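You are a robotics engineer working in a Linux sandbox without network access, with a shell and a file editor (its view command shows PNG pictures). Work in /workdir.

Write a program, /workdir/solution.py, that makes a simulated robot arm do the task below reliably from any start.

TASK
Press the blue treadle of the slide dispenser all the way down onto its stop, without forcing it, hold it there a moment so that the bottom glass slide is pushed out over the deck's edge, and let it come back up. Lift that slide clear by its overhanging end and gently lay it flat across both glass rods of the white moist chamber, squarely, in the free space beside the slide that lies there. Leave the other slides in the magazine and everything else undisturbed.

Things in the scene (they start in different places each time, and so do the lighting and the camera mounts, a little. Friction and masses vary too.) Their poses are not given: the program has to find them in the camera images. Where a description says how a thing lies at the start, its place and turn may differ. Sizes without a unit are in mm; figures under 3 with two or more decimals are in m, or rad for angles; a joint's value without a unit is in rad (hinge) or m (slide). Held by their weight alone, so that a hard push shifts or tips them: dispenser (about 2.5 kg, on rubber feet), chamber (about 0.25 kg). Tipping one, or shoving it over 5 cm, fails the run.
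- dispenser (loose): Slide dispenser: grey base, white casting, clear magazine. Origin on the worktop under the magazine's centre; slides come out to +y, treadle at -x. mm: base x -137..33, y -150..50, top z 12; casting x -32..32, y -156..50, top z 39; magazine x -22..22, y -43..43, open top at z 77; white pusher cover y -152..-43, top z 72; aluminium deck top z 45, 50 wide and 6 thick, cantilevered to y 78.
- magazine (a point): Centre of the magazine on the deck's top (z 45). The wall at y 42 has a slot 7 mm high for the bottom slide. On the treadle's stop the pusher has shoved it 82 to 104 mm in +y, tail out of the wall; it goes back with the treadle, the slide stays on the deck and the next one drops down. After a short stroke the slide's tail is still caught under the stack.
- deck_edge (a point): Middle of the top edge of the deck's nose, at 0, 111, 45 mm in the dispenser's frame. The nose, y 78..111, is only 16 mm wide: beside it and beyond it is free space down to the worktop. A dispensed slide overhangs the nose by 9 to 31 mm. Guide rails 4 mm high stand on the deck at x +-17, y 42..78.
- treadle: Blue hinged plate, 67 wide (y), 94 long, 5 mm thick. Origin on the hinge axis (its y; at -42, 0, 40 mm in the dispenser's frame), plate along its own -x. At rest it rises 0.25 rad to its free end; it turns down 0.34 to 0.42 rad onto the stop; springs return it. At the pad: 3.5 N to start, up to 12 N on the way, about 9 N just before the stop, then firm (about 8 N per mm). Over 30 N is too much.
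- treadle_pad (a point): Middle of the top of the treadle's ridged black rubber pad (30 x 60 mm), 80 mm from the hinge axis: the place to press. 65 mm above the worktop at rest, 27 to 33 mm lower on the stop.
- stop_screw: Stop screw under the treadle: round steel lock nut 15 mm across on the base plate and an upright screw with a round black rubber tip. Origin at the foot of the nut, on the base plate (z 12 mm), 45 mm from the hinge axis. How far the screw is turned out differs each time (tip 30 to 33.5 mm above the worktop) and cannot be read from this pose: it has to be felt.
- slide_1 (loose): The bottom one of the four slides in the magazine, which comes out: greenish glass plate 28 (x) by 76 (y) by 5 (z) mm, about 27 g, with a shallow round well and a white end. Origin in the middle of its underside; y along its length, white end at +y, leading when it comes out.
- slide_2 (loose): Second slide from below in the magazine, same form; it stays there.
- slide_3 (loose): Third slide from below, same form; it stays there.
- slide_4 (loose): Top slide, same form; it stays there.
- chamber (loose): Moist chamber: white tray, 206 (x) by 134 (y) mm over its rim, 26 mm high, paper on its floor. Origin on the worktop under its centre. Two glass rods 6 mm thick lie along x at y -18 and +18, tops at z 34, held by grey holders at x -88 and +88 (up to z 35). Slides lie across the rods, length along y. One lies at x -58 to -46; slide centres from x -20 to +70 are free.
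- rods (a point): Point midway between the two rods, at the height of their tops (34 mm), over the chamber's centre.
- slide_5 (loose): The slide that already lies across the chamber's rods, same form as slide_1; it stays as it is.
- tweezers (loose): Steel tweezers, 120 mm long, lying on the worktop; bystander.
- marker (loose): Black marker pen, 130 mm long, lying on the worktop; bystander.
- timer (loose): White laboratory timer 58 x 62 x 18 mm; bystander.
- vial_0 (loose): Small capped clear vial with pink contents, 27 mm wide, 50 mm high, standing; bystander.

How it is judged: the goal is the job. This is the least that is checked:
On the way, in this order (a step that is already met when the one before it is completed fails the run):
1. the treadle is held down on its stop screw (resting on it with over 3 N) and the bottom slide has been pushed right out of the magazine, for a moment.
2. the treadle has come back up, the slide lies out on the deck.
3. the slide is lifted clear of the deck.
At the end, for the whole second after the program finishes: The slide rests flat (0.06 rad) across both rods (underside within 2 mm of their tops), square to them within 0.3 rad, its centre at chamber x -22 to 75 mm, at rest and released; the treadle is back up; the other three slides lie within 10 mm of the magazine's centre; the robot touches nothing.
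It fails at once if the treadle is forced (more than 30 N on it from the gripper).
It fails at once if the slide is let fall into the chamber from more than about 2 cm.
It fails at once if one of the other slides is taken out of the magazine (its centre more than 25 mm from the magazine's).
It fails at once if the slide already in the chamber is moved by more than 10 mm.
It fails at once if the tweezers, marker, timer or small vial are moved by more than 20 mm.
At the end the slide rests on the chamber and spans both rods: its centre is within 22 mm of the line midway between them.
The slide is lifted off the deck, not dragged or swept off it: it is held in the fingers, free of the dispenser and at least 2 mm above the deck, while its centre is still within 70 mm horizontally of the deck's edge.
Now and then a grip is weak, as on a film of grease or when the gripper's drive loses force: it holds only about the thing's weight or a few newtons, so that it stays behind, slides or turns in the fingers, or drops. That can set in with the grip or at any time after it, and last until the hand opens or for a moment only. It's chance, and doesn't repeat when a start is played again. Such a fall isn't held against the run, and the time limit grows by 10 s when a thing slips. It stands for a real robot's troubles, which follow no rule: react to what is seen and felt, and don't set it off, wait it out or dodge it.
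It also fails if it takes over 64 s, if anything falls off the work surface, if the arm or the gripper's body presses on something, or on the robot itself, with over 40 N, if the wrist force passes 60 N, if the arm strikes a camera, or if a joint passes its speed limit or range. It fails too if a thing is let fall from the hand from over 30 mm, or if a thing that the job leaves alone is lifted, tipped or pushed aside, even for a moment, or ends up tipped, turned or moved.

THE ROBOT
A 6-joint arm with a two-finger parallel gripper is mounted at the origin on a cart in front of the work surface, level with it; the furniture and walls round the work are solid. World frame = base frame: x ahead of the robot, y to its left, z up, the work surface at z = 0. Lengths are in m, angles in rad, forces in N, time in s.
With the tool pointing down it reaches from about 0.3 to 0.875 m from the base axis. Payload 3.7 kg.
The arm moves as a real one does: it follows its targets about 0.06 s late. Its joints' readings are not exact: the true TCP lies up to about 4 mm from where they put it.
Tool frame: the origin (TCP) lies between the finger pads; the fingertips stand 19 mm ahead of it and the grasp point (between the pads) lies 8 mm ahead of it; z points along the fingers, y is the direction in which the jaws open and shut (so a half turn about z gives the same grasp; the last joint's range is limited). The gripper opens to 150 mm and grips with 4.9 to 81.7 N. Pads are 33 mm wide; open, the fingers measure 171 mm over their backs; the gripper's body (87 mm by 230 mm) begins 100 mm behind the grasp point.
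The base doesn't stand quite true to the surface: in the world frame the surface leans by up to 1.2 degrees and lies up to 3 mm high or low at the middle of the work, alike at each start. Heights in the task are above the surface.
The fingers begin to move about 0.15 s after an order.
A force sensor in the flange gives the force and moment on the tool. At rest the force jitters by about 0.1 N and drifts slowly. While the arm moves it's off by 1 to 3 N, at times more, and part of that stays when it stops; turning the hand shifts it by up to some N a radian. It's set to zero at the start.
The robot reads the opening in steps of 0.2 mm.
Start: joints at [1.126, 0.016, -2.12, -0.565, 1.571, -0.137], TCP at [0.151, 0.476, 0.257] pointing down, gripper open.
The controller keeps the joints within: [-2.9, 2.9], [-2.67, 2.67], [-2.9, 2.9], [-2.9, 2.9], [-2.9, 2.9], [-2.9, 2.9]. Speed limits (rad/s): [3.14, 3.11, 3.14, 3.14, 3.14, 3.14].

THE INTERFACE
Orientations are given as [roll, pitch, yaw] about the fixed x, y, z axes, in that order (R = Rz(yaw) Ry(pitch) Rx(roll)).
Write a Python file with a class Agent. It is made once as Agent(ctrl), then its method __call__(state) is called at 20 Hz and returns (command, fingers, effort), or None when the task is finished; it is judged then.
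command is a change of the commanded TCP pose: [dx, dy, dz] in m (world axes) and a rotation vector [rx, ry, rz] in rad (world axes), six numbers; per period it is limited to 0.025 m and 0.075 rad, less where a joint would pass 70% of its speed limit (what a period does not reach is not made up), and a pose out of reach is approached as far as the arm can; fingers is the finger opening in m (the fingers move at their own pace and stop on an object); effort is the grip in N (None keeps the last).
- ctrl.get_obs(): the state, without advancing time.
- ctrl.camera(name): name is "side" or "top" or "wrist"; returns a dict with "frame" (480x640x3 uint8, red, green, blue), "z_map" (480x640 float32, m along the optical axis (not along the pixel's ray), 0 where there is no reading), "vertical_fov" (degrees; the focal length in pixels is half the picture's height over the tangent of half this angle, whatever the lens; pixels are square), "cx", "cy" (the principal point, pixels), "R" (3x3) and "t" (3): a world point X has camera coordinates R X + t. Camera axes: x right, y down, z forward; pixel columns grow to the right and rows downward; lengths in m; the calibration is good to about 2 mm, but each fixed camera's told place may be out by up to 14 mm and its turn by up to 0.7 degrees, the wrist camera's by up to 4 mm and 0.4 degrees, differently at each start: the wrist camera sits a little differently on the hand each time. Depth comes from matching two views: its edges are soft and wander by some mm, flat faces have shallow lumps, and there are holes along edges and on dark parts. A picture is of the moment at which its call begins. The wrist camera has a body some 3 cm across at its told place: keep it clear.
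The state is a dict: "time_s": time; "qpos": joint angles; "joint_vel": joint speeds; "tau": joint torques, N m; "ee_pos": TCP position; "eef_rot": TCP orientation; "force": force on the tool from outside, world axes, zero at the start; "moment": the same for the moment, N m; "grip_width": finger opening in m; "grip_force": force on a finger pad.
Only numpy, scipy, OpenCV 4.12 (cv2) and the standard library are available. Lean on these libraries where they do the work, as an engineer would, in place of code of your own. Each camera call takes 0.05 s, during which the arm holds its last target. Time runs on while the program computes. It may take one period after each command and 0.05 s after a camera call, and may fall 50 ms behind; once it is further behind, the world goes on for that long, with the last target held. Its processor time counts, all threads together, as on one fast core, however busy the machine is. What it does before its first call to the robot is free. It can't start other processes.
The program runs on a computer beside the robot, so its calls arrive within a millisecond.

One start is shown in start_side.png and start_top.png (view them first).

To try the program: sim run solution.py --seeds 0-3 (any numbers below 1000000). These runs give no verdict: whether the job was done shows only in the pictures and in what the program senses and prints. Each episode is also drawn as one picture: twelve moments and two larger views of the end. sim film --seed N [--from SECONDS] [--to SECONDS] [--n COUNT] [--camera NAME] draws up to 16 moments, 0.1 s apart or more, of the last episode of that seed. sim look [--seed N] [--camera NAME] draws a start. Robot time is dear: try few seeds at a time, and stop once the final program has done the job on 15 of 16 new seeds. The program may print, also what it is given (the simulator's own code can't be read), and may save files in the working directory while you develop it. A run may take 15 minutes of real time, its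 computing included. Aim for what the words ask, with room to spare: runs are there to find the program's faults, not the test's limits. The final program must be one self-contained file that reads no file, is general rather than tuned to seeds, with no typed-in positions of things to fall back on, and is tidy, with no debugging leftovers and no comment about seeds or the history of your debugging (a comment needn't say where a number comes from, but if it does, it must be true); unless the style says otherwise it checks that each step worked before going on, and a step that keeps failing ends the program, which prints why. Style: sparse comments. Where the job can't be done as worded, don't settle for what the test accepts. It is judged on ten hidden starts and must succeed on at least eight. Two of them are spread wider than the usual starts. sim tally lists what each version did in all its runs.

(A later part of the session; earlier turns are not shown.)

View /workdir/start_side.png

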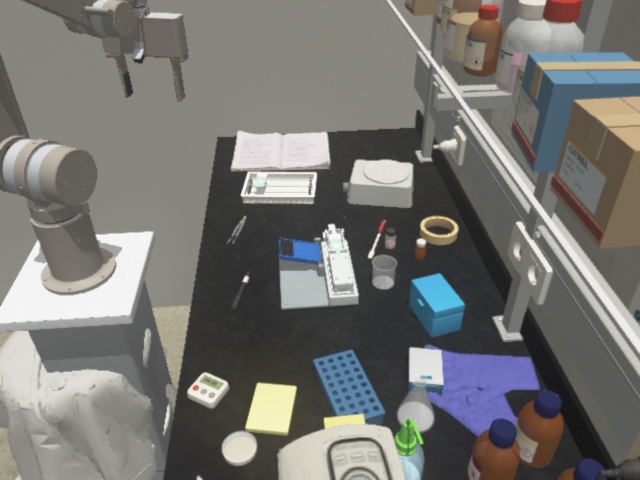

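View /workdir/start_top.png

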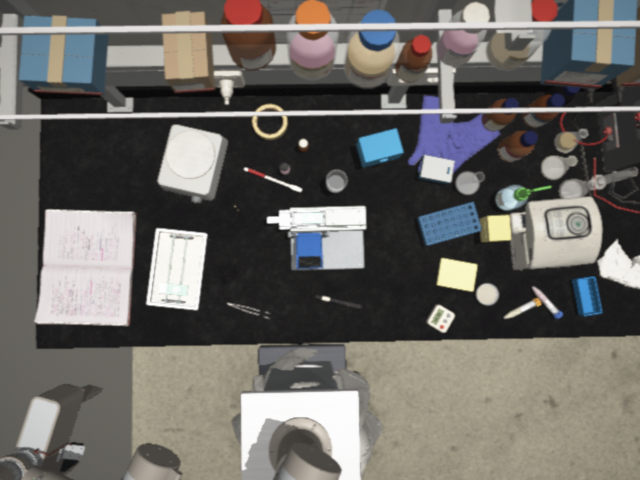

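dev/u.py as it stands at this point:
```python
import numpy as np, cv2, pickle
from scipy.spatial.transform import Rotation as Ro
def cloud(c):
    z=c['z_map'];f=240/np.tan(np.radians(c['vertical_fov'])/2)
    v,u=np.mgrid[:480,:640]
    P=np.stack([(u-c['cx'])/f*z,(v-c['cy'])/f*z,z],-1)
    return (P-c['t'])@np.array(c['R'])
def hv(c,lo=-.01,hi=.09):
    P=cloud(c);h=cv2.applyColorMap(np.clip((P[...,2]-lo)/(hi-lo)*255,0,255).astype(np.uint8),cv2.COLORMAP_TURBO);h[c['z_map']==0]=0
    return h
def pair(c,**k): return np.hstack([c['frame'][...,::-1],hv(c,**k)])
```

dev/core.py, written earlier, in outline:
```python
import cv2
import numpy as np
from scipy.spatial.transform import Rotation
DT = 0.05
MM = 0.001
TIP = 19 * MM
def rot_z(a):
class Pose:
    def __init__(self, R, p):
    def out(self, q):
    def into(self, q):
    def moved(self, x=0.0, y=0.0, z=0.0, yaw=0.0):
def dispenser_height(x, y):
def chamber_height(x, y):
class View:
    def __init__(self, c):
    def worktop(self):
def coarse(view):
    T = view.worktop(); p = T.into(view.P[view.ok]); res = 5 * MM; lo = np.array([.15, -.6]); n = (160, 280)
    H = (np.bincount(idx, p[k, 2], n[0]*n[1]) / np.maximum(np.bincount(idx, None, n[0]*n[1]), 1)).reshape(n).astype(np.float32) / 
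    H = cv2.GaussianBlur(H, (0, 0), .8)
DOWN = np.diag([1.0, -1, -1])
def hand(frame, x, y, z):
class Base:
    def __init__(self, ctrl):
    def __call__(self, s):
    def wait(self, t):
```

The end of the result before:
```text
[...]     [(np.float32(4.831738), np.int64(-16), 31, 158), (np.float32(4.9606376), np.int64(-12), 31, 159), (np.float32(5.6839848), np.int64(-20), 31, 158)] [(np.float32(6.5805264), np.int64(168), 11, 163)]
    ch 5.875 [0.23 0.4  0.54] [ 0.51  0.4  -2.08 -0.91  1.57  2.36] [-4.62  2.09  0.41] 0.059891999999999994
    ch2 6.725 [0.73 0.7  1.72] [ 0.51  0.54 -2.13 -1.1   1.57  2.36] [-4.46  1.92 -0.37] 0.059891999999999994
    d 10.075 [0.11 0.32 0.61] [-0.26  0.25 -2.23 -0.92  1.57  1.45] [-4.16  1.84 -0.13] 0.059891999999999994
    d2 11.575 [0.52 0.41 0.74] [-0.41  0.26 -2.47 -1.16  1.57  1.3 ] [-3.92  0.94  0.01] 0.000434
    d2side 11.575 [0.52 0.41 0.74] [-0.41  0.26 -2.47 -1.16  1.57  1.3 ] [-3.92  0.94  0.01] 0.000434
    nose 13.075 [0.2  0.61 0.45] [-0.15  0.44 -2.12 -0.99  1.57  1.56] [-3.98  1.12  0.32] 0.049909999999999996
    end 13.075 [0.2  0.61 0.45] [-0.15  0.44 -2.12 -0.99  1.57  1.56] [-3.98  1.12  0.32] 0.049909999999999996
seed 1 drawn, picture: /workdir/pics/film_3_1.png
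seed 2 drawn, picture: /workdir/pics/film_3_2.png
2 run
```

```bash
cd /workdir; cat > dev/t3.py <<'E'
import sys,time;sys.path.insert(0,'dev')
from u import *
d=pickle.load(open(sys.argv[1],'rb'))
r=[pair(d[n][0]) if n!='d2' else pair(d[n][0],lo=.05,hi=.15) for n in('ch','ch2','d','d2','nose')]
cv2.imwrite('pics/a.png',np.vstack([x[:370] for x in r]))
E
python3 dev/t3.py data/p1_99551.pkl
```

View /workdir/pics/a.png

View /workdir/pics/film_3_1.png

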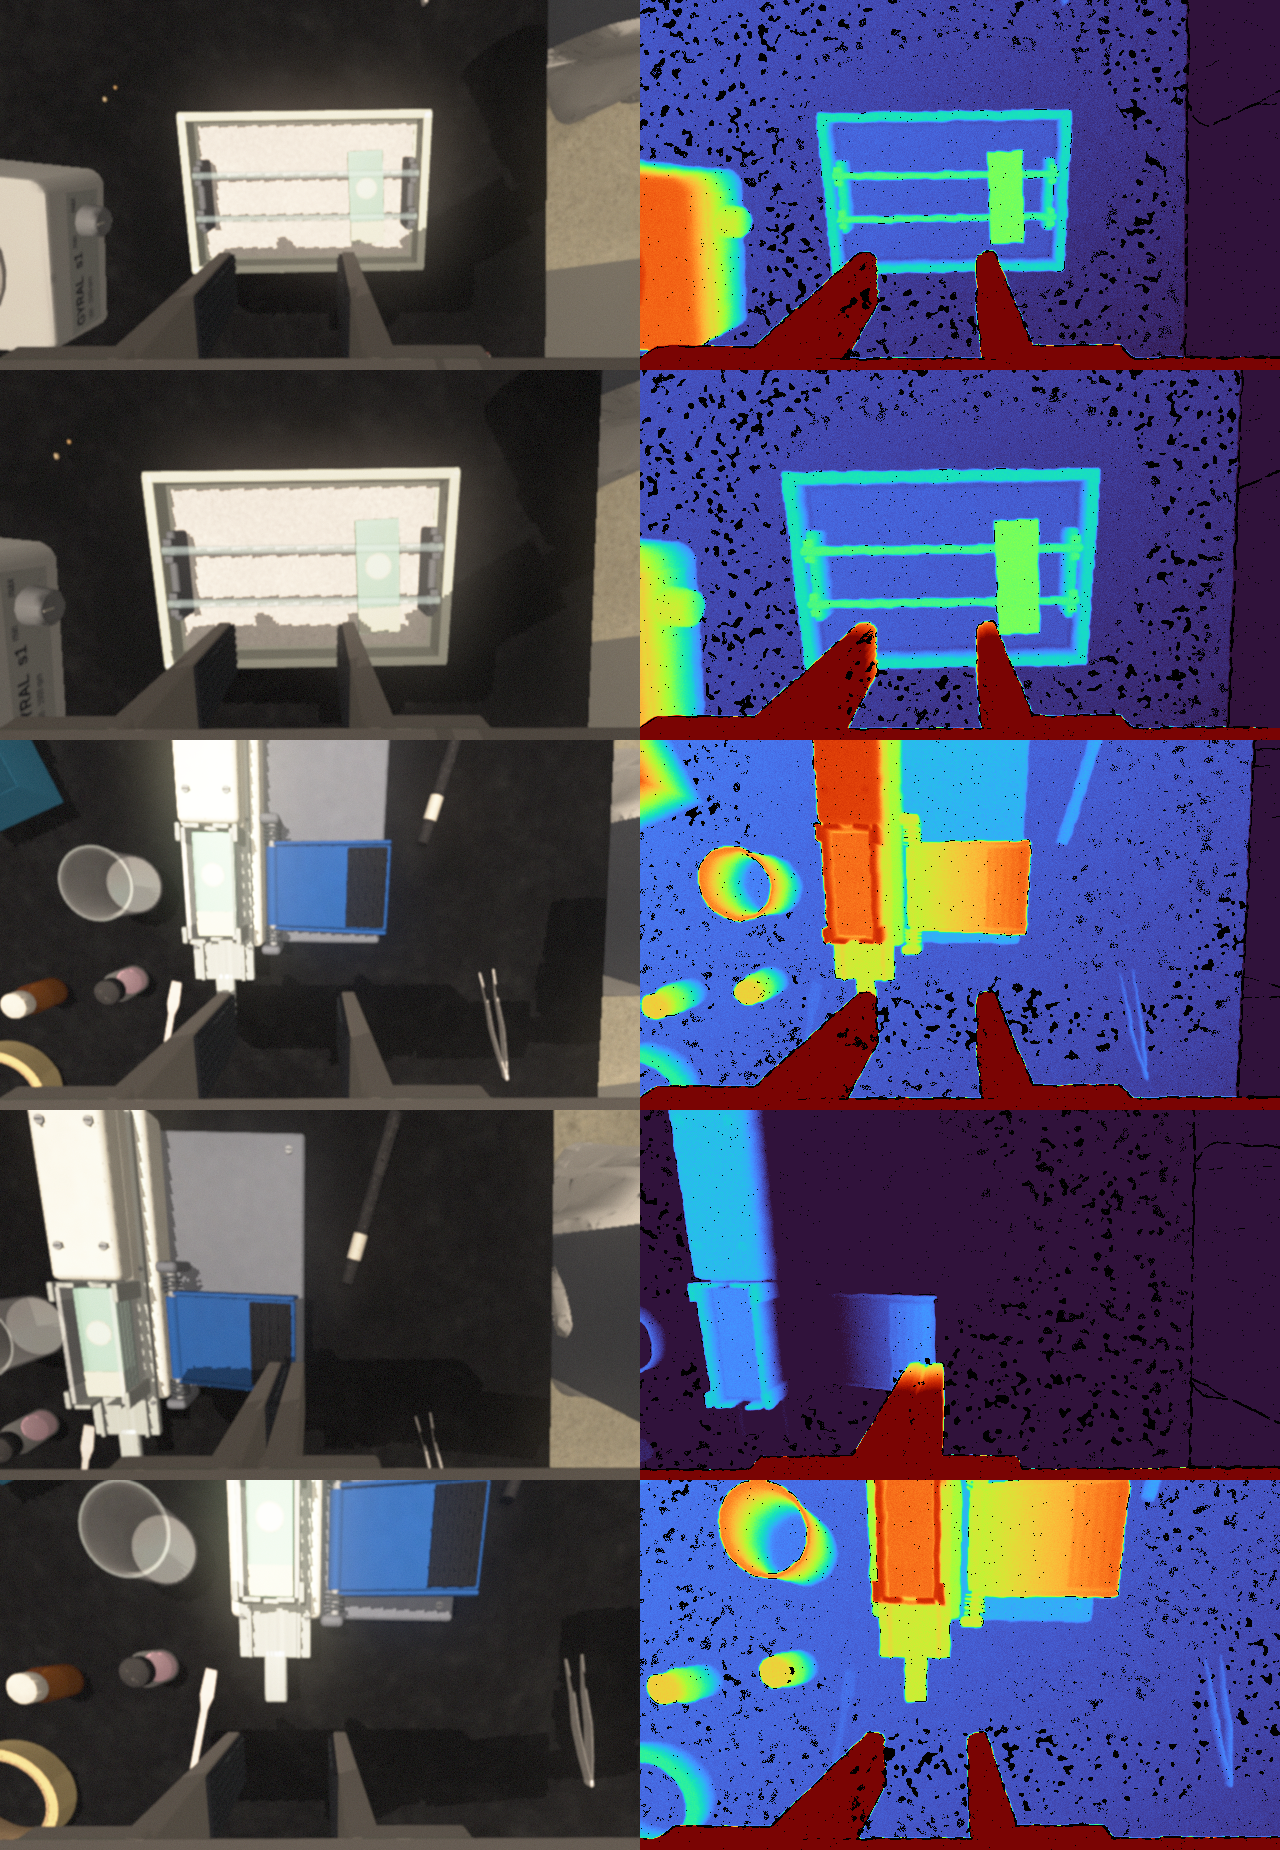

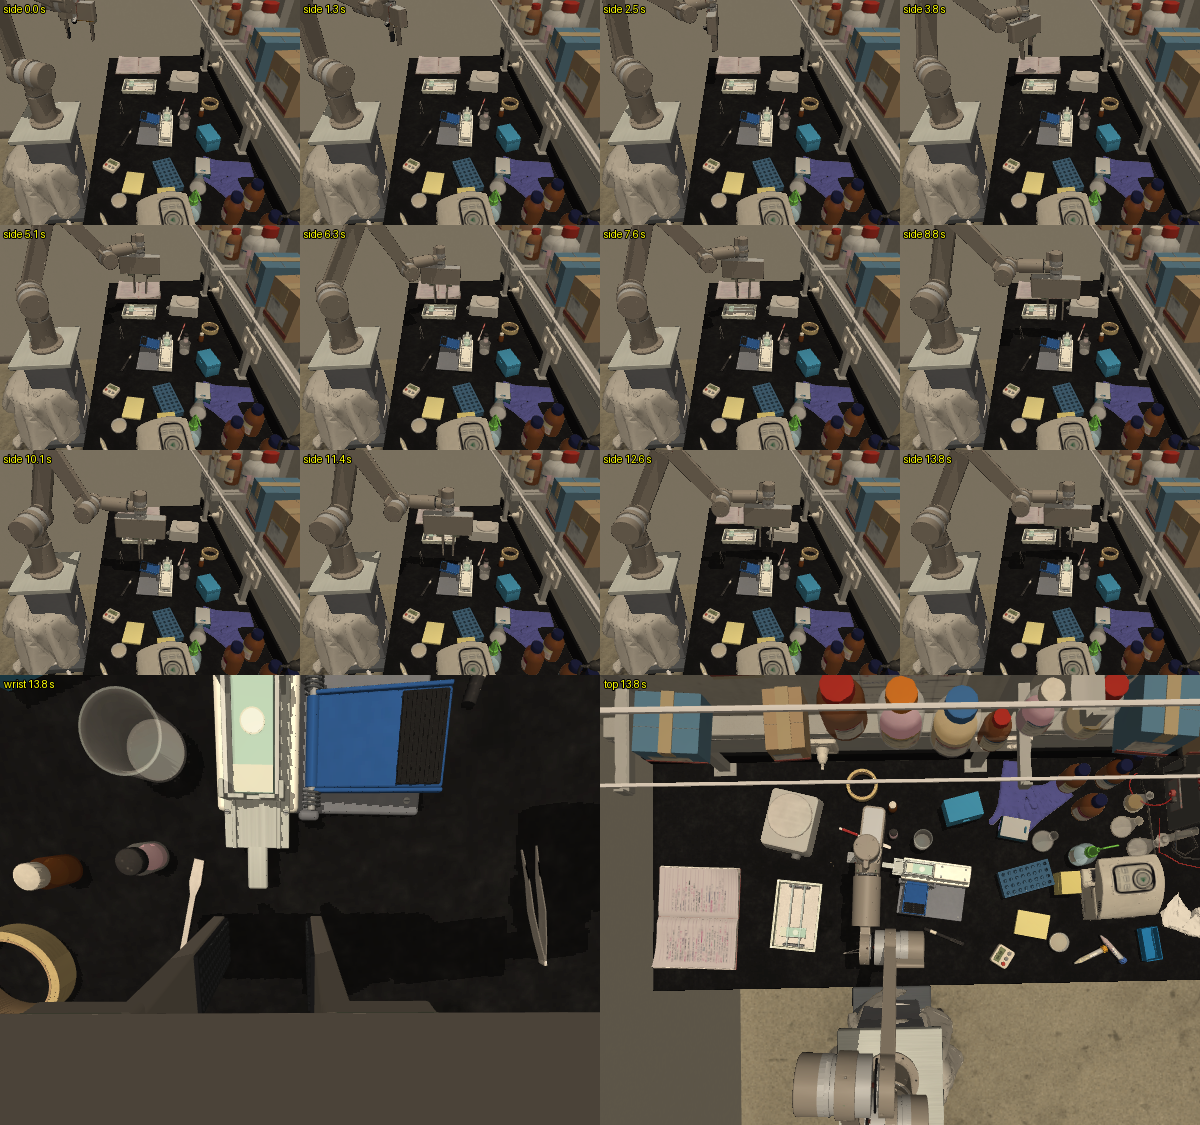

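```bash
cd /workdir; cat > dev/t4.py <<'E'
import sys,time;sys.path.insert(0,'dev')
from u import *
from core import *
np.set_printoptions(precision=2,suppress=True)
rows=[]
for fn in('data/p1_99551.pkl','data/p1_59159.pkl'):
  d=pickle.load(open(fn,'rb'))
  for n in('ch','ch2','d','d2','nose'):
    c,s=d[n];T=Pose(Ro.from_euler('xyz',s['eef_rot']).as_matrix(),s['ee_pos'])
    v=View(c);W=v.worktop()
    print(n,T.into(-c['R'].T@c['t'])*1000,np.degrees(Ro.from_matrix(c['R']@T.R).as_euler('xyz')),'plane',np.degrees(W.R[:2,2]),W.into([T.p[0],T.p[1],0])[2]*-1000)
    if n in('ch','d2'):
        q=T.into(v.P[v.ok])*1000;col=v.rgb[v.ok][:,::-1];k=(q[:,2]<35)&(abs(q[:,1])<60)&(q[:,2]>-100)
        q=q[k];col=col[k];ims=[]
        for a,b in((1,2),(0,2),(1,0)):
            im=np.zeros((650,600,3),np.uint8)
            for g in range(-100,61,10):
                cv2.line(im,(300+g*5,0),(300+g*5,650),(0,60,0) if g else (0,0,160));o=500 if b==2 else 300;cv2.line(im,(0,o+g*5),(600,o+g*5),(0,60,0) if g else (0,0,160))
            u=(300+q[:,a]*5).astype(int);w=(o+q[:,b]*5).astype(int);kk=(u>=0)&(u<600)&(w>=0)&(w<650)
            if b==0: kk&=q[:,2]>-10
            im[w[kk],u[kk]]=255;ims.append(im)
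        rows.append(np.hstack(ims))
cv2.imwrite('pics/a.png',np.vstack(rows[:3]))
d=pickle.load(open('data/p1_99551.pkl','rb'))
cv2.imwrite('pics/b.png',np.vstack([cv2.resize(np.clip(d[n][0]['frame'][230:370,170:400,::-1]*g,0,255).astype(np.uint8),None,fx=5,fy=5,interpolation=cv2.INTER_CUBIC) for n,g in(('ch2',1.),('nose',2.5))]))
E
python3 dev/t4.py
```

View /workdir/pics/a.png

View /workdir/pics/b.png

```text
ch [  72.42   19.37 -187.68] [  0.06  12.91 -90.01] plane [-0.51  0.53] -4.298536986358034
ch2 [  72.41   19.38 -187.67] [  0.06  12.91 -90.01] plane [-0.51  0.53] -4.339096694681422
d [  72.42   19.38 -187.68] [  0.06  12.91 -90.01] plane [-0.58  0.65] 0.33657314364104846
d2 [  72.42   19.37 -187.69] [  0.06  12.91 -90.01] plane [-0.59  0.66] 0.24950449891996285
nose [  72.42   19.38 -187.67] [  0.06  12.91 -90.01] plane [-0.57  0.61] 0.23662619520370148
ch [  72.43   19.38 -187.67] [  0.06  12.91 -90.01] plane [-0.23  0.55] -7.003179022386645
ch2 [  72.43   19.37 -187.69] [  0.06  12.91 -90.01] plane [-0.22  0.55] -6.942683492914077
d [  72.43   19.38 -187.67] [  0.06  12.91 -90.01] plane [-0.3   0.73] -1.5092853063544072
d2 [  72.42   19.38 -187.67] [  0.06  12.91 -90.01] plane [-0.3   0.76] -1.514690400617983
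nose [  72.43   19.37 -187.69] [  0.06  12.91 -90.01] plane [-0.3   0.71] -1.5628276990835919
```

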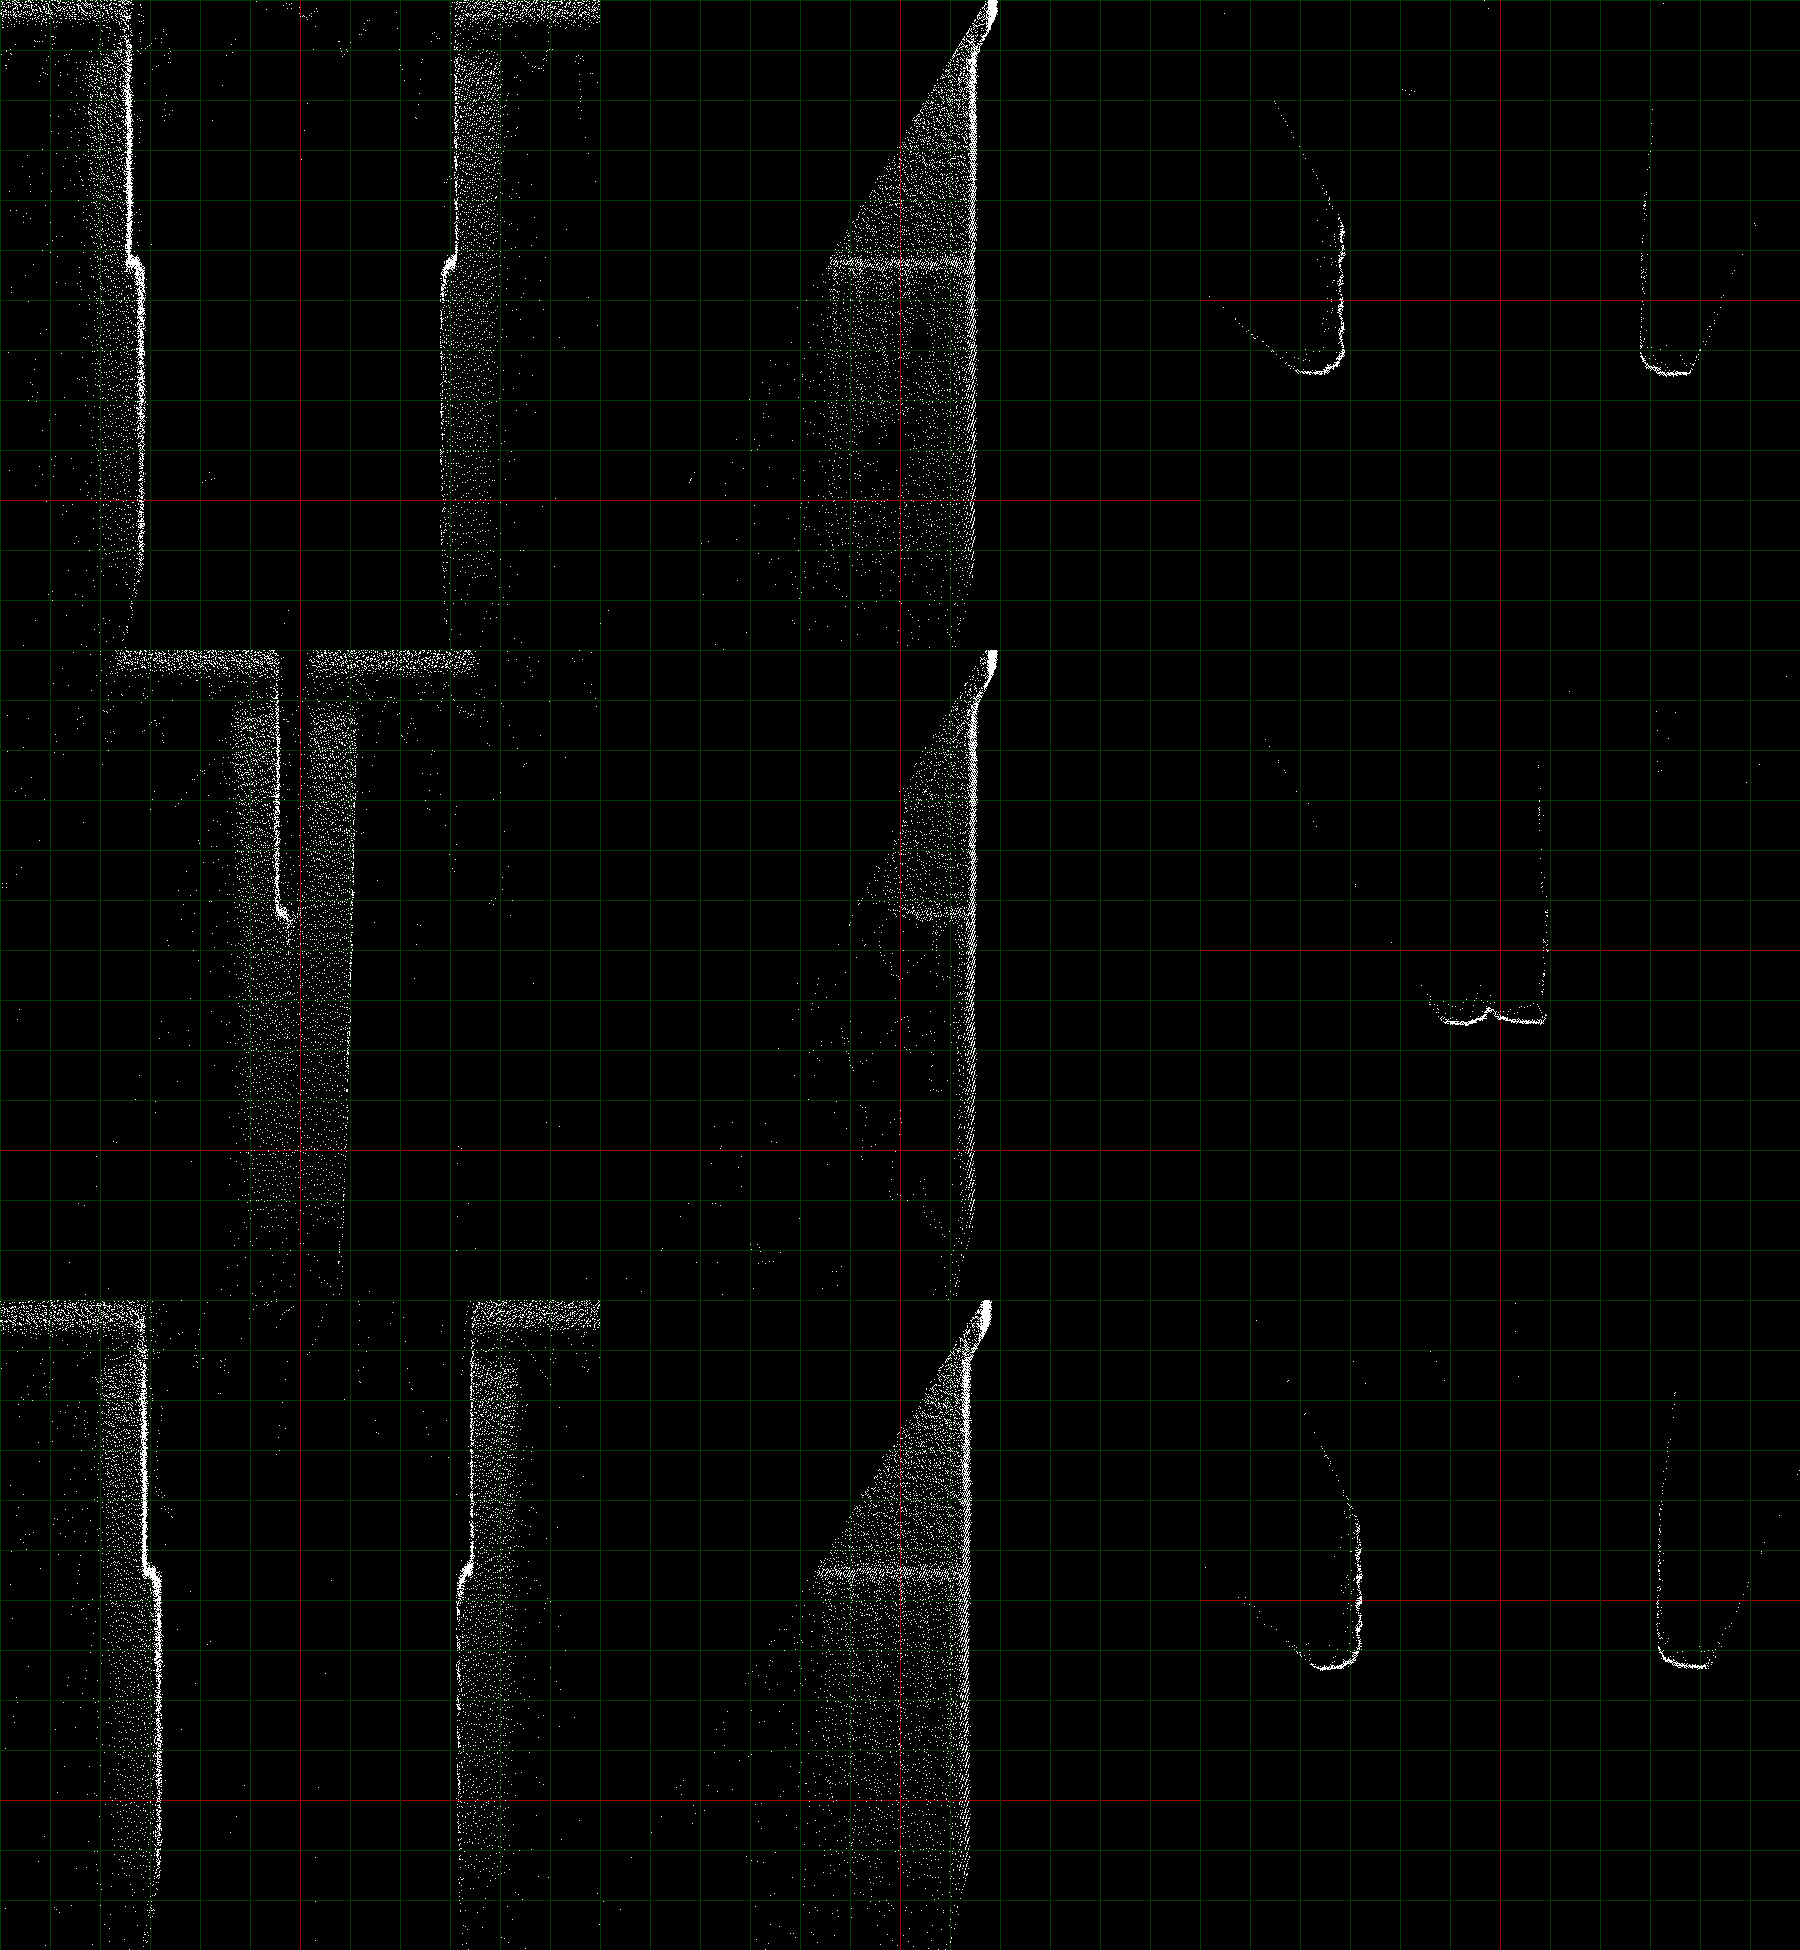

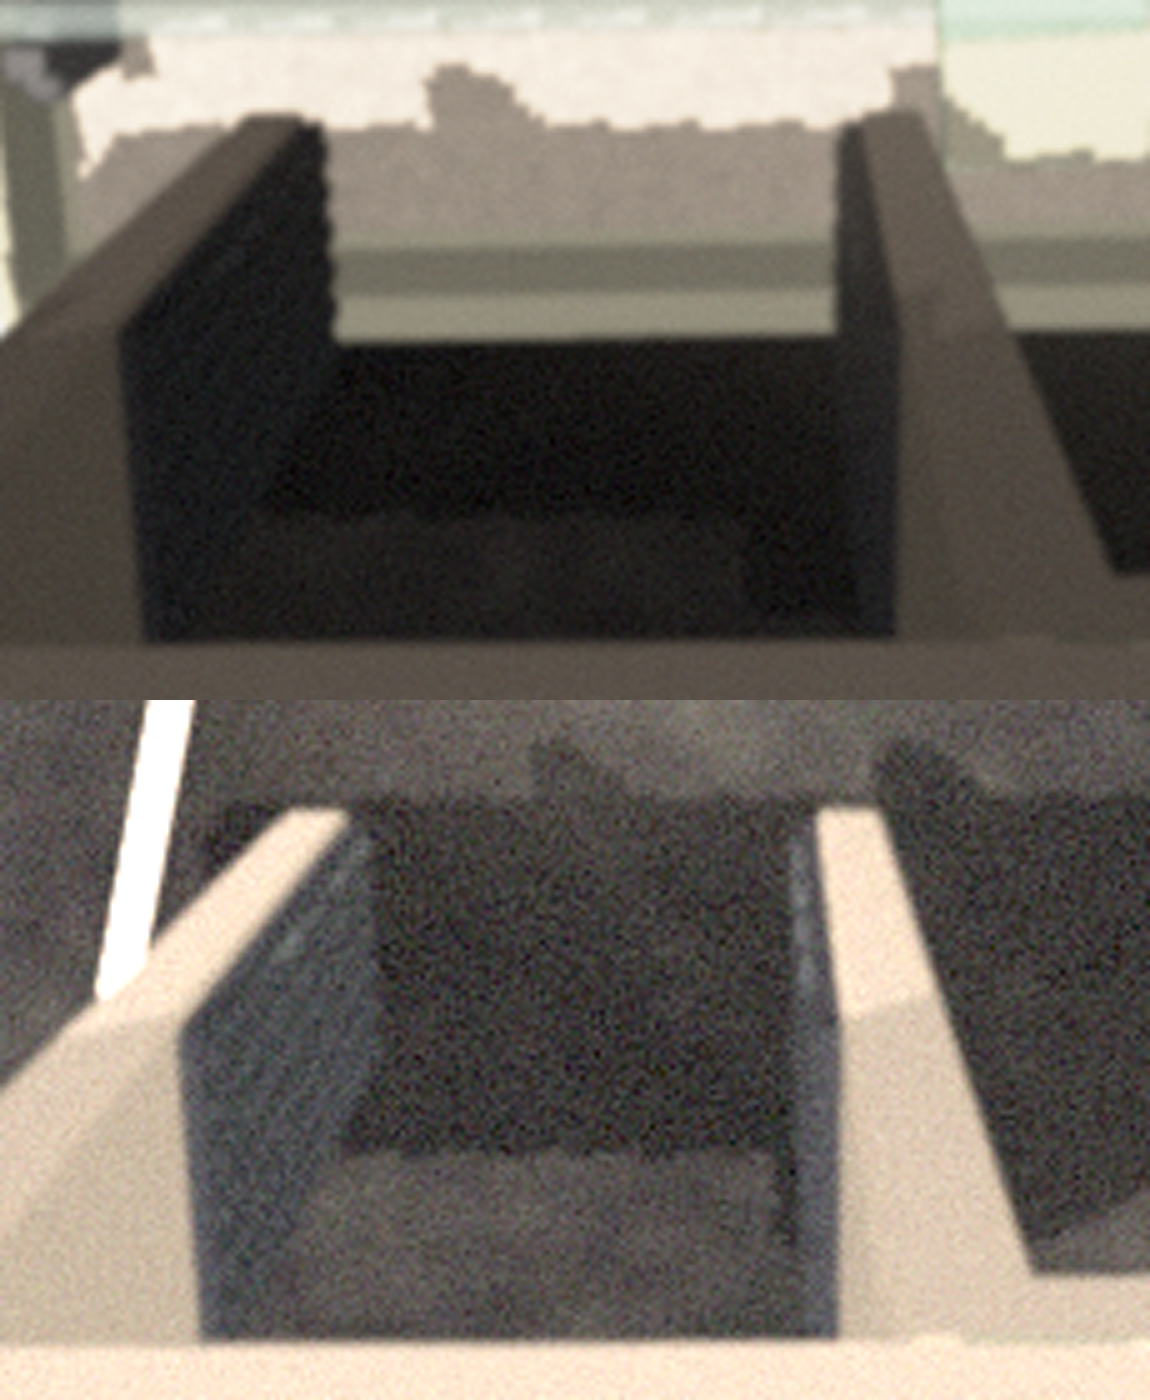

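```bash
cd /workdir; cat >> dev/core.py <<'E'

from scipy import ndimage, optimize
def raster(p, lo, res, n):
    ij = np.floor((p[:, :2] - lo) / res).astype(int)
    k = (ij >= 0).all(1) & (ij < n).all(1)
    idx = ij[k, 0] * n[1] + ij[k, 1]
    cnt = np.bincount(idx, None, n[0]*n[1])
    return (np.bincount(idx, p[k, 2], n[0]*n[1]) / np.maximum(cnt, 1)).reshape(n), cnt.reshape(n) > 0

def refine(view, fn, guess, T):
    F = Pose(T.R @ rot_z(np.arctan2(guess.R[1,0], guess.R[0,0])), T.out(T.into(guess.p) * [1, 1, 0]))
    p = F.into(view.P[view.ok]) / MM
    p = p[(p[:, 2] < 85) & (p[:, 2] > -6)]
    H, seen = raster(p, -200, 2.0, (200, 200))
    g = np.arange(-200, 201.0); X, Y = np.meshgrid(g, g, indexing="ij"); m = fn(X, Y)
    near = cv2.dilate((m[1::2, 1::2] > 0).astype(np.uint8), np.ones((31, 31))) > 0
    i, j = np.nonzero(seen & near); x, y, z = i * 2 - 199.0, j * 2 - 199.0, H[i, j]
    u = np.zeros(3)
    for sg, step, sc in ((10, 7, 20), (4, 3, 10), (1.5, 1, 4)):
        mb = cv2.GaussianBlur(m, (0, 0), sg); xs, ys, zs = x[::step], y[::step], z[::step]
        def res(u):
            c, s = np.cos(u[2] / 100), np.sin(u[2] / 100); a, b = xs - u[0], ys - u[1]
            return ndimage.map_coordinates(mb, [c*a + s*b + 200, -s*a + c*b + 200], order=1) - zs
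        r = optimize.least_squares(res, u, loss="soft_l1", f_scale=sc, max_nfev=15, xtol=1e-3, ftol=1e-5); u = r.x
    print('refine', np.round(u, 2), np.mean(abs(r.fun) < 5))
    return F.moved(u[0]*MM, u[1]*MM, 0, u[2] / 100)
E
cat > dev/t5.py <<'E'
import sys,time;sys.path.insert(0,'dev')
from u import *
from core import *
np.set_printoptions(precision=2,suppress=True)
rows=[]
for fn in('data/p1_99551.pkl','data/p1_59159.pkl'):
  d=pickle.load(open(fn,'rb'));a=d['DC'];D=Pose(*a[:2]);C=Pose(*a[2:])
  ims=[]
  for n in('ch','ch2','d','d2','nose'):
    v=View(d[n][0]);t=time.time();F=refine(v,*((chamber_height,C) if n[0]=='c' else (dispenser_height,D)),v.worktop());print(n,time.time()-t)
    if n in('ch','d','nose'):
      p=F.into(v.P[v.ok])/MM;p=p[p[:,2]<85];H,s=raster(p,np.array([-150,-150]),1.,(260,290))
      h=cv2.applyColorMap(np.clip(H/80*255,0,255).astype(np.uint8),cv2.COLORMAP_TURBO);h[~s]=0;h=cv2.resize(h,None,fx=2.2,fy=2.2,interpolation=0)
      for g in range(0,300,50): cv2.line(h,(int(g*2.2),0),(int(g*2.2),999),(255,255,255));cv2.line(h,(0,int(g*2.2)),(999,int(g*2.2)),(255,255,255))
      ims.append(h)
  rows.append(np.hstack(ims))
cv2.imwrite('pics/a.png',np.vstack(rows))
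E
python3 dev/t5.py
```

View /workdir/pics/a.png

```text
refine [ 14.39 -15.27   1.34] 0.7906218882954649
ch 0.18368291854858398
refine [ 14.38 -15.56   1.28] 0.7600823430335922
ch2 0.16042160987854004
refine [ 14.32 -15.45  -2.25] 0.8370088719898606
d 0.13853907585144043
refine [ 13.97 -16.97  -1.43] 0.8416018158236057
d2 0.1776423454284668
refine [ 14.7  -16.18  -1.29] 0.8430122757318225
nose 0.18343806266784668
refine [-10.51  -2.96   0.71] 0.7817661714496632
ch 0.14571666717529297
refine [-10.17  -3.27   1.09] 0.7495234464353794
ch2 0.16018462181091309
refine [-10.75   4.59   0.68] 0.8348886086591004
d 0.14047503471374512
refine [-11.22   1.76   1.46] 0.8146456959242347
d2 0.14424395561218262
refine [-11.63   4.42   1.72] 0.8034701746427761
nose 0.1286449432373047
```

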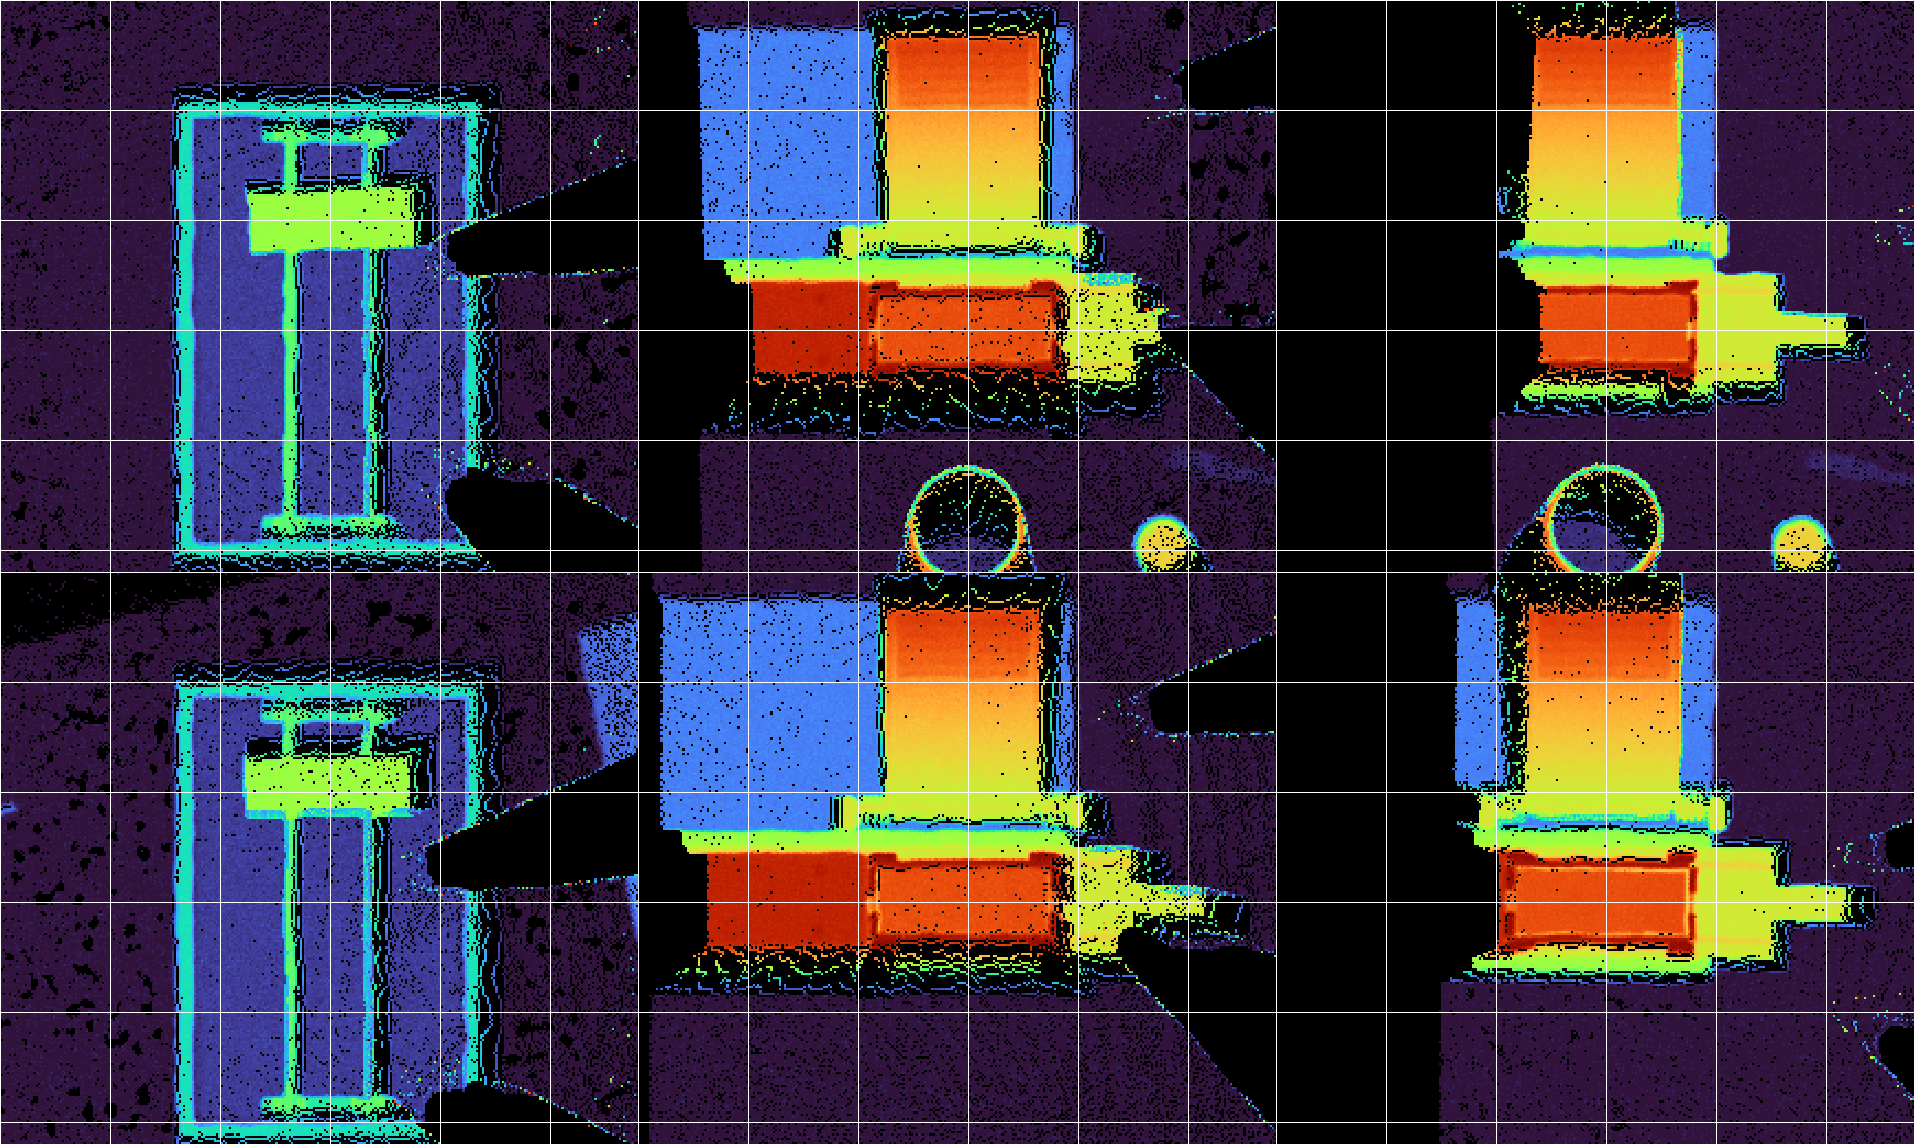

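```bash
cd /workdir; cat dev/core.py > dev/probe2.py; cat >> dev/probe2.py <<'E'
import pickle
class Agent(Base):
    def snap(self,n,cam='wrist'):
        self.log[n]=(self.ctrl.camera(cam),self.s)
        pickle.dump(self.log,open(self.fn,'wb')) if n=='end' else 0
        return View(self.log[n][0])
    def rec(self,F,f0): return '%.2f c%.1f z%.2f F%.1f %.1f %.1f'%(self.s['time_s'],(F.into(self.cmd.p)[2]-TIP)*1e3,(F.into(self.tcp.p)[2]-TIP)*1e3,*(self.s['force']-f0)[::-1])
    def run(self):
        self.log={};v=self.snap('top','top');self.fn='/workdir/data/p2_%d.pkl'%(int(self.log['top'][0]['frame'].sum())%100000);print(self.fn)
        D,C=coarse(v)
        self.fingers=.06
        g=hand(D,-.05,.07,.13)
        mid=Pose(rot_z(0.0)@DOWN,(self.cmd.p+g.p)/2+[0.06,0,.03])
        yield from self.move(mid,.4,1.3);yield from self.move(g,.4,1.3);yield from self.wait(.4);v=self.snap('d')
        D=refine(v,dispenser_height,D,v.worktop());self.log['D']=(D.R,D.p)
        self.fingers=0
        yield from self.move(hand(D,-.19,-.0,.1))
        yield from self.move(hand(D,-.19,-.0,.03));yield from self.wait(.5);v=self.snap('t');W=v.worktop()
        yield from self.move(hand(D,-.19,-.0,.008));yield from self.wait(.5)
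        f0=self.s['force'];z=.008;L=[]
        while (self.s['force']-f0)[2]<6 and z>-.008:
            z-=.0002;yield hand(D,-.19,0,z);L.append(self.rec(W,f0))
        for i in range(5): yield self.cmd;L.append(self.rec(W,f0))
        print(*L[::6],*L[-14:],sep='\n');self.snap('tt')
        yield from self.move(hand(D,-.19,-.0,.085))
        yield from self.move(hand(D,-.119,-.0,.085));yield from self.move(hand(D,-.119,-.0,.075));yield from self.wait(.4)
        f0=self.s['force'];z=.075;L=[]
        while (self.s['force']-f0)[2]<17 and z>.025:
            z-=.001 if z>.044 else .00025;yield hand(D,-.119,0,z);L.append(self.rec(D,f0))
        for i in range(10): yield self.cmd;L.append(self.rec(D,f0))
        print(*L[:-20:2],*L[-20:],sep='\n');self.snap('down')
        yield from self.move(hand(D,-.119,-.0,.095),.06)
        self.fingers=.05
        yield from self.move(hand(D,0,.14,.095));yield from self.wait(.4);self.snap('nose')
        yield from self.move(hand(D,0,.16,.06));yield from self.wait(.4);self.snap('nose2')
        for i in range(12): yield self.cmd;print(np.round((self.tcp.p-self.cmd.p)*1e3,2),end='')
        self.snap('end')
E
sim run dev/probe2.py --seeds 1,3
```

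```text
seed 1: ran (21.02 s, 0.32 s of it while the program computed)
  peaks (forces smoothed over 0.04 s; joint_speed as a share of its limit): {'wrist_N': 22.55, 'joint_speed': 0.35}
  printed:
    /workdir/data/p2_99551.pkl
    [(np.float32(5.6661386), np.int64(-8), 52, 62), (np.float32(7.3634024), np.int64(-12), 52, 61), (np.float32(9.125976), np.int64(-4), 51, 62)] [(np.float32(21.914743), np.int64(172), 49, 43)]
    [(np.float32(4.7747397), np.int64(-8), 41, 151), (np.float32(5.078892), np.int64(-4), 41, 151), (np.float32(5.548018), np.int64(-12), 41, 151)] [(np.float32(6.2845874), np.int64(172), 21, 154)]
    refine [ 14.17 -15.44  -2.11] 0.8316689158794422
    7.12 c7.6 z9.30 F0.1 0.1 -0.5
    7.42 c6.4 z7.92 F0.2 -0.6 -0.6
    7.72 c5.2 z6.14 F0.8 -0.4 -0.1
    8.02 c4.0 z4.87 F1.1 -0.5 0.0
    8.32 c2.8 z3.68 F0.7 -0.6 -0.4
    8.62 c1.6 z2.49 F0.7 -0.3 -0.4
    8.92 c0.4 z1.28 F0.7 -0.2 -0.8
    9.22 c-0.8 z0.07 F0.9 -0.5 -0.1
    9.52 c-1.4 z-0.34 F11.5 1.3 -5.9
    8.97 c0.2 z1.08 F0.8 -0.4 -0.4
    9.02 c0.0 z0.87 F0.4 -0.4 -0.4
    9.07 c-0.2 z0.67 F0.6 -0.2 -0.4
    9.12 c-0.4 z0.47 F0.7 -0.6 -0.3
    9.17 c-0.6 z0.28 F0.7 -0.8 -0.5
    9.22 c-0.8 z0.07 F0.9 -0.5 -0.1
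    9.27 c-1.0 z-0.15 F0.7 -0.2 -0.1
    9.32 c-1.2 z-0.33 F3.7 0.2 -1.7
    9.37 c-1.4 z-0.35 F11.9 1.3 -6.3
    9.42 c-1.4 z-0.36 F12.2 1.4 -6.3
    9.47 c-1.4 z-0.35 F11.4 1.3 -5.8
    9.52 c-1.4 z-0.34 F11.5 1.3 -5.9
    9.57 c-1.4 z-0.35 F11.4 1.0 -5.8
    9.62 c-1.4 z-0.35 F11.5 1.4 -5.9
    11.42 c74.0 z75.29 F-0.7 0.0 -0.4
    11.52 c72.0 z75.19 F0.2 -0.5 -0.1
    11.62 c70.0 z72.84 F-0.3 -0.2 -1.0
    11.72 c68.0 z70.13 F0.1 -0.8 -0.3
    11.82 c66.0 z67.80 F0.1 -0.2 -0.4
    11.92 c64.0 z65.83 F5.7 0.8 -3.3
    12.02 c62.0 z63.92 F5.9 0.2 -3.2
    12.12 c60.0 z61.92 F6.2 0.8 -4.1
    12.22 c58.0 z59.88 F7.0 0.9 -4.5
    12.32 c56.0 z57.83 F6.9 0.5 -5.1
    12.42 c54.0 z55.80 F7.7 0.3 -5.6
    12.52 c52.0 z53.75 F8.4 1.1 -6.6
    12.62 c50.0 z51.67 F8.3 1.1 -6.7
    12.72 c48.0 z49.59 F8.3 0.6 -7.8
    12.82 c46.0 z47.45 F7.7 0.9 -7.6
    12.92 c44.0 z45.48 F8.4 0.8 -6.9
    13.02 c43.5 z44.10 F9.0 0.3 -7.5
    13.12 c43.0 z43.74 F9.3 1.0 -8.0
    13.22 c42.5 z43.35 F9.6 0.4 -7.6
    13.32 c42.0 z42.87 F9.6 1.2 -8.4
    13.42 c41.5 z42.36 F9.6 0.7 -8.6
    13.52 c41.0 z41.86 F9.9 1.2 -8.6
    13.62 c40.5 z41.36 F9.4 0.7 -8.7
    13.72 c40.0 z40.87 F9.4 0.6 -9.1
    13.82 c39.5 z40.38 F9.2 0.8 -8.3
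    13.92 c39.0 z39.86 F9.1 1.0 -8.6
    14.02 c38.5 z39.37 F8.8 0.7 -8.4
    14.12 c38.0 z38.86 F9.2 0.7 -8.4
    14.22 c37.5 z38.38 F9.2 0.8 -8.4
    14.27 c37.2 z38.14 F9.5 0.7 -8.4
    14.32 c37.0 z37.90 F9.4 0.7 -8.9
    14.37 c36.7 z37.65 F9.7 0.8 -9.0
    14.42 c36.5 z37.42 F10.1 0.8 -9.6
    14.47 c36.2 z37.22 F11.2 1.3 -10.2
    14.52 c36.0 z37.02 F12.6 1.5 -11.0
    14.57 c35.7 z36.84 F14.0 1.5 -11.9
    14.62 c35.5 z36.69 F15.3 1.9 -12.5
    14.67 c35.2 z36.52 F17.0 2.0 -13.2
    14.72 c35.2 z36.36 F18.3 2.1 -14.0
    14.77 c35.2 z36.32 F18.2 2.3 -13.7
    14.82 c35.2 z36.31 F18.1 1.9 -14.0
    14.87 c35.2 z36.32 F18.0 2.2 -14.1
    14.92 c35.2 z36.32 F18.1 2.3 -13.9
    14.97 c35.2 z36.32 F18.1 2.2 -13.9
    15.02 c35.2 z36.32 F18.2 1.8 -13.8
    15.07 c35.2 z36.32 F18.2 2.3 -13.9
    15.12 c35.2 z36.32 F18.1 2.3 -14.1
    15.17 c35.2 z36.32 F18.2 2.2 -14.0
    [0.16 0.68 1.06][0.21 0.67 1.11][0.23 0.61 1.11][0.27 0.55 1.14][0.3  0.51 1.16][0.3  0.48 1.16][0.33 0.47 1.18][0.36 0.46 1.21][0.38 0.43 1.22][0.37 0.44 1.22][0.38 0.45 1.23][0.38 0.44 1.22]
seed 3: ran (21.07 s, 0.27 s of it while the program computed)
  peaks (forces smoothed over 0.04 s; joint_speed as a share of its limit): {'wrist_N': 23.21, 'joint_speed': 0.51}
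  printed:
    /workdir/data/p2_28055.pkl
    [(np.float32(6.586331), np.int64(8), 43, 79), (np.float32(6.8553414), np.int64(4), 43, 78), (np.float32(10.395127), np.int64(12), 42, 80)] [(np.float32(21.931068), np.int64(-176), 44, 60)]
    [(np.float32(5.0568514), np.int64(-12), 53, 157), (np.float32(5.1532216), np.int64(-16), 53, 157), (np.float32(5.692285), np.int64(-8), 53, 158)] [(np.float32(6.3375883), np.int64(168), 33, 162)]
    refine [ 2.   12.08 -3.38] 0.8283143591626883
    6.77 c7.4 z9.20 F0.1 0.1 0.3
    7.07 c6.2 z7.08 F0.5 -0.6 -0.1
    7.37 c5.0 z5.81 F0.2 -0.3 0.2
    7.67 c3.8 z4.60 F0.3 -0.4 0.1
    7.97 c2.6 z3.40 F0.3 -0.2 0.4
    8.27 c1.4 z2.20 F0.2 -0.4 0.2
    8.57 c0.2 z1.00 F-0.2 -0.3 0.2
    8.87 c-1.0 z-0.21 F-0.3 -0.1 -0.0
    9.17 c-2.2 z-1.24 F10.7 0.9 -5.2
    8.77 c-0.6 z0.20 F0.0 0.0 0.1
    8.82 c-0.8 z-0.01 F-0.2 -0.1 0.3
    8.87 c-1.0 z-0.21 F-0.3 -0.1 -0.0
    8.92 c-1.2 z-0.40 F0.0 -0.1 0.0
    8.97 c-1.4 z-0.62 F-0.2 -0.2 0.4
    9.02 c-1.6 z-0.81 F-0.1 -0.1 0.3
    9.07 c-1.8 z-1.01 F-0.0 0.4 0.3
    9.12 c-2.0 z-1.20 F2.1 0.0 -0.2
    9.17 c-2.2 z-1.24 F10.7 0.9 -5.2
    9.22 c-2.2 z-1.23 F11.5 1.0 -5.4
    9.27 c-2.2 z-1.23 F11.0 0.8 -5.0
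    9.32 c-2.2 z-1.24 F10.8 0.6 -4.9
    9.37 c-2.2 z-1.24 F11.0 0.9 -5.0
    9.42 c-2.2 z-1.22 F11.0 0.8 -5.0
    11.22 c74.0 z75.43 F-0.1 -0.2 -0.7
    11.32 c72.0 z75.22 F-0.2 -0.2 -0.7
    11.42 c70.0 z72.65 F0.1 -0.2 0.0
    11.52 c68.0 z69.97 F-0.2 0.2 -0.0
    11.62 c66.0 z67.75 F0.4 -0.1 0.0
    11.72 c64.0 z65.81 F5.6 0.6 -3.3
    11.82 c62.0 z63.83 F5.0 -0.4 -3.6
    11.92 c60.0 z61.79 F6.0 -0.0 -3.2
    12.02 c58.0 z59.76 F6.1 -0.4 -4.1
    12.12 c56.0 z57.73 F6.6 -0.3 -4.1
    12.22 c54.0 z55.69 F6.8 -0.8 -5.1
    12.32 c52.0 z53.65 F6.6 -0.6 -5.0
    12.42 c50.0 z51.60 F6.9 -0.7 -5.1
    12.52 c48.0 z49.52 F7.2 -0.9 -5.9
    12.62 c46.0 z47.45 F7.1 -0.7 -6.2
    12.72 c44.0 z45.41 F7.3 -0.6 -6.9
    12.82 c43.5 z43.93 F8.2 -0.6 -6.6
    12.92 c43.0 z43.63 F8.6 -0.1 -6.9
    13.02 c42.5 z43.32 F8.9 0.0 -6.9
    13.12 c42.0 z42.82 F8.6 -0.2 -7.6
    13.22 c41.5 z42.31 F8.9 -0.7 -7.4
    13.32 c41.0 z41.80 F9.1 -0.8 -7.5
    13.42 c40.5 z41.31 F8.7 -0.8 -7.5
    13.52 c40.0 z40.82 F8.9 -1.0 -7.4
    13.62 c39.5 z40.29 F8.7 -1.0 -7.4
    13.72 c39.0 z39.81 F8.8 -1.0 -7.5
    13.82 c38.5 z39.32 F9.4 -1.3 -7.3
    13.92 c38.0 z38.80 F8.9 -0.9 -7.3
    14.02 c37.5 z38.31 F9.2 -0.8 -7.2
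    14.12 c37.0 z37.82 F9.1 -0.6 -7.4
    14.22 c36.5 z37.33 F9.2 -0.2 -7.5
    14.27 c36.2 z37.08 F9.1 -0.1 -7.7
    14.32 c36.0 z36.84 F9.5 -0.5 -7.4
    14.37 c35.7 z36.61 F10.2 -0.4 -7.6
    14.42 c35.5 z36.40 F11.4 -0.6 -8.4
    14.47 c35.2 z36.20 F12.4 -0.4 -9.1
    14.52 c35.0 z36.02 F13.7 -0.4 -10.0
    14.57 c34.7 z35.83 F14.9 -0.3 -10.8
    14.62 c34.5 z35.65 F16.7 -0.2 -11.7
    14.67 c34.2 z35.48 F18.1 0.0 -12.7
    14.72 c34.2 z35.32 F19.6 0.2 -13.6
    14.77 c34.2 z35.28 F19.4 -0.1 -13.7
    14.82 c34.2 z35.28 F19.3 -0.0 -13.6
    14.87 c34.2 z35.28 F19.4 -0.2 -13.7
    14.92 c34.2 z35.28 F19.3 -0.2 -13.6
    14.97 c34.2 z35.28 F19.5 0.1 -13.6
    15.02 c34.2 z35.27 F19.3 -0.1 -13.6
    15.07 c34.2 z35.27 F19.3 0.0 -13.5
    15.12 c34.2 z35.29 F19.4 -0.1 -13.4
    15.17 c34.2 z35.27 F19.4 0.2 -13.5
    [0.3  0.49 1.31][0.33 0.5  1.33][0.38 0.5  1.36][0.4  0.52 1.37][0.43 0.52 1.4 ][0.43 0.52 1.39][0.44 0.52 1.41][0.46 0.52 1.43][0.46 0.52 1.42][0.47 0.54 1.43][0.46 0.53 1.43][0.48 0.51 1.43]
seed 1 drawn, picture: /workdir/pics/film_5_1.png
seed 3 drawn, picture: /workdir/pics/film_5_3.png
2 run
```

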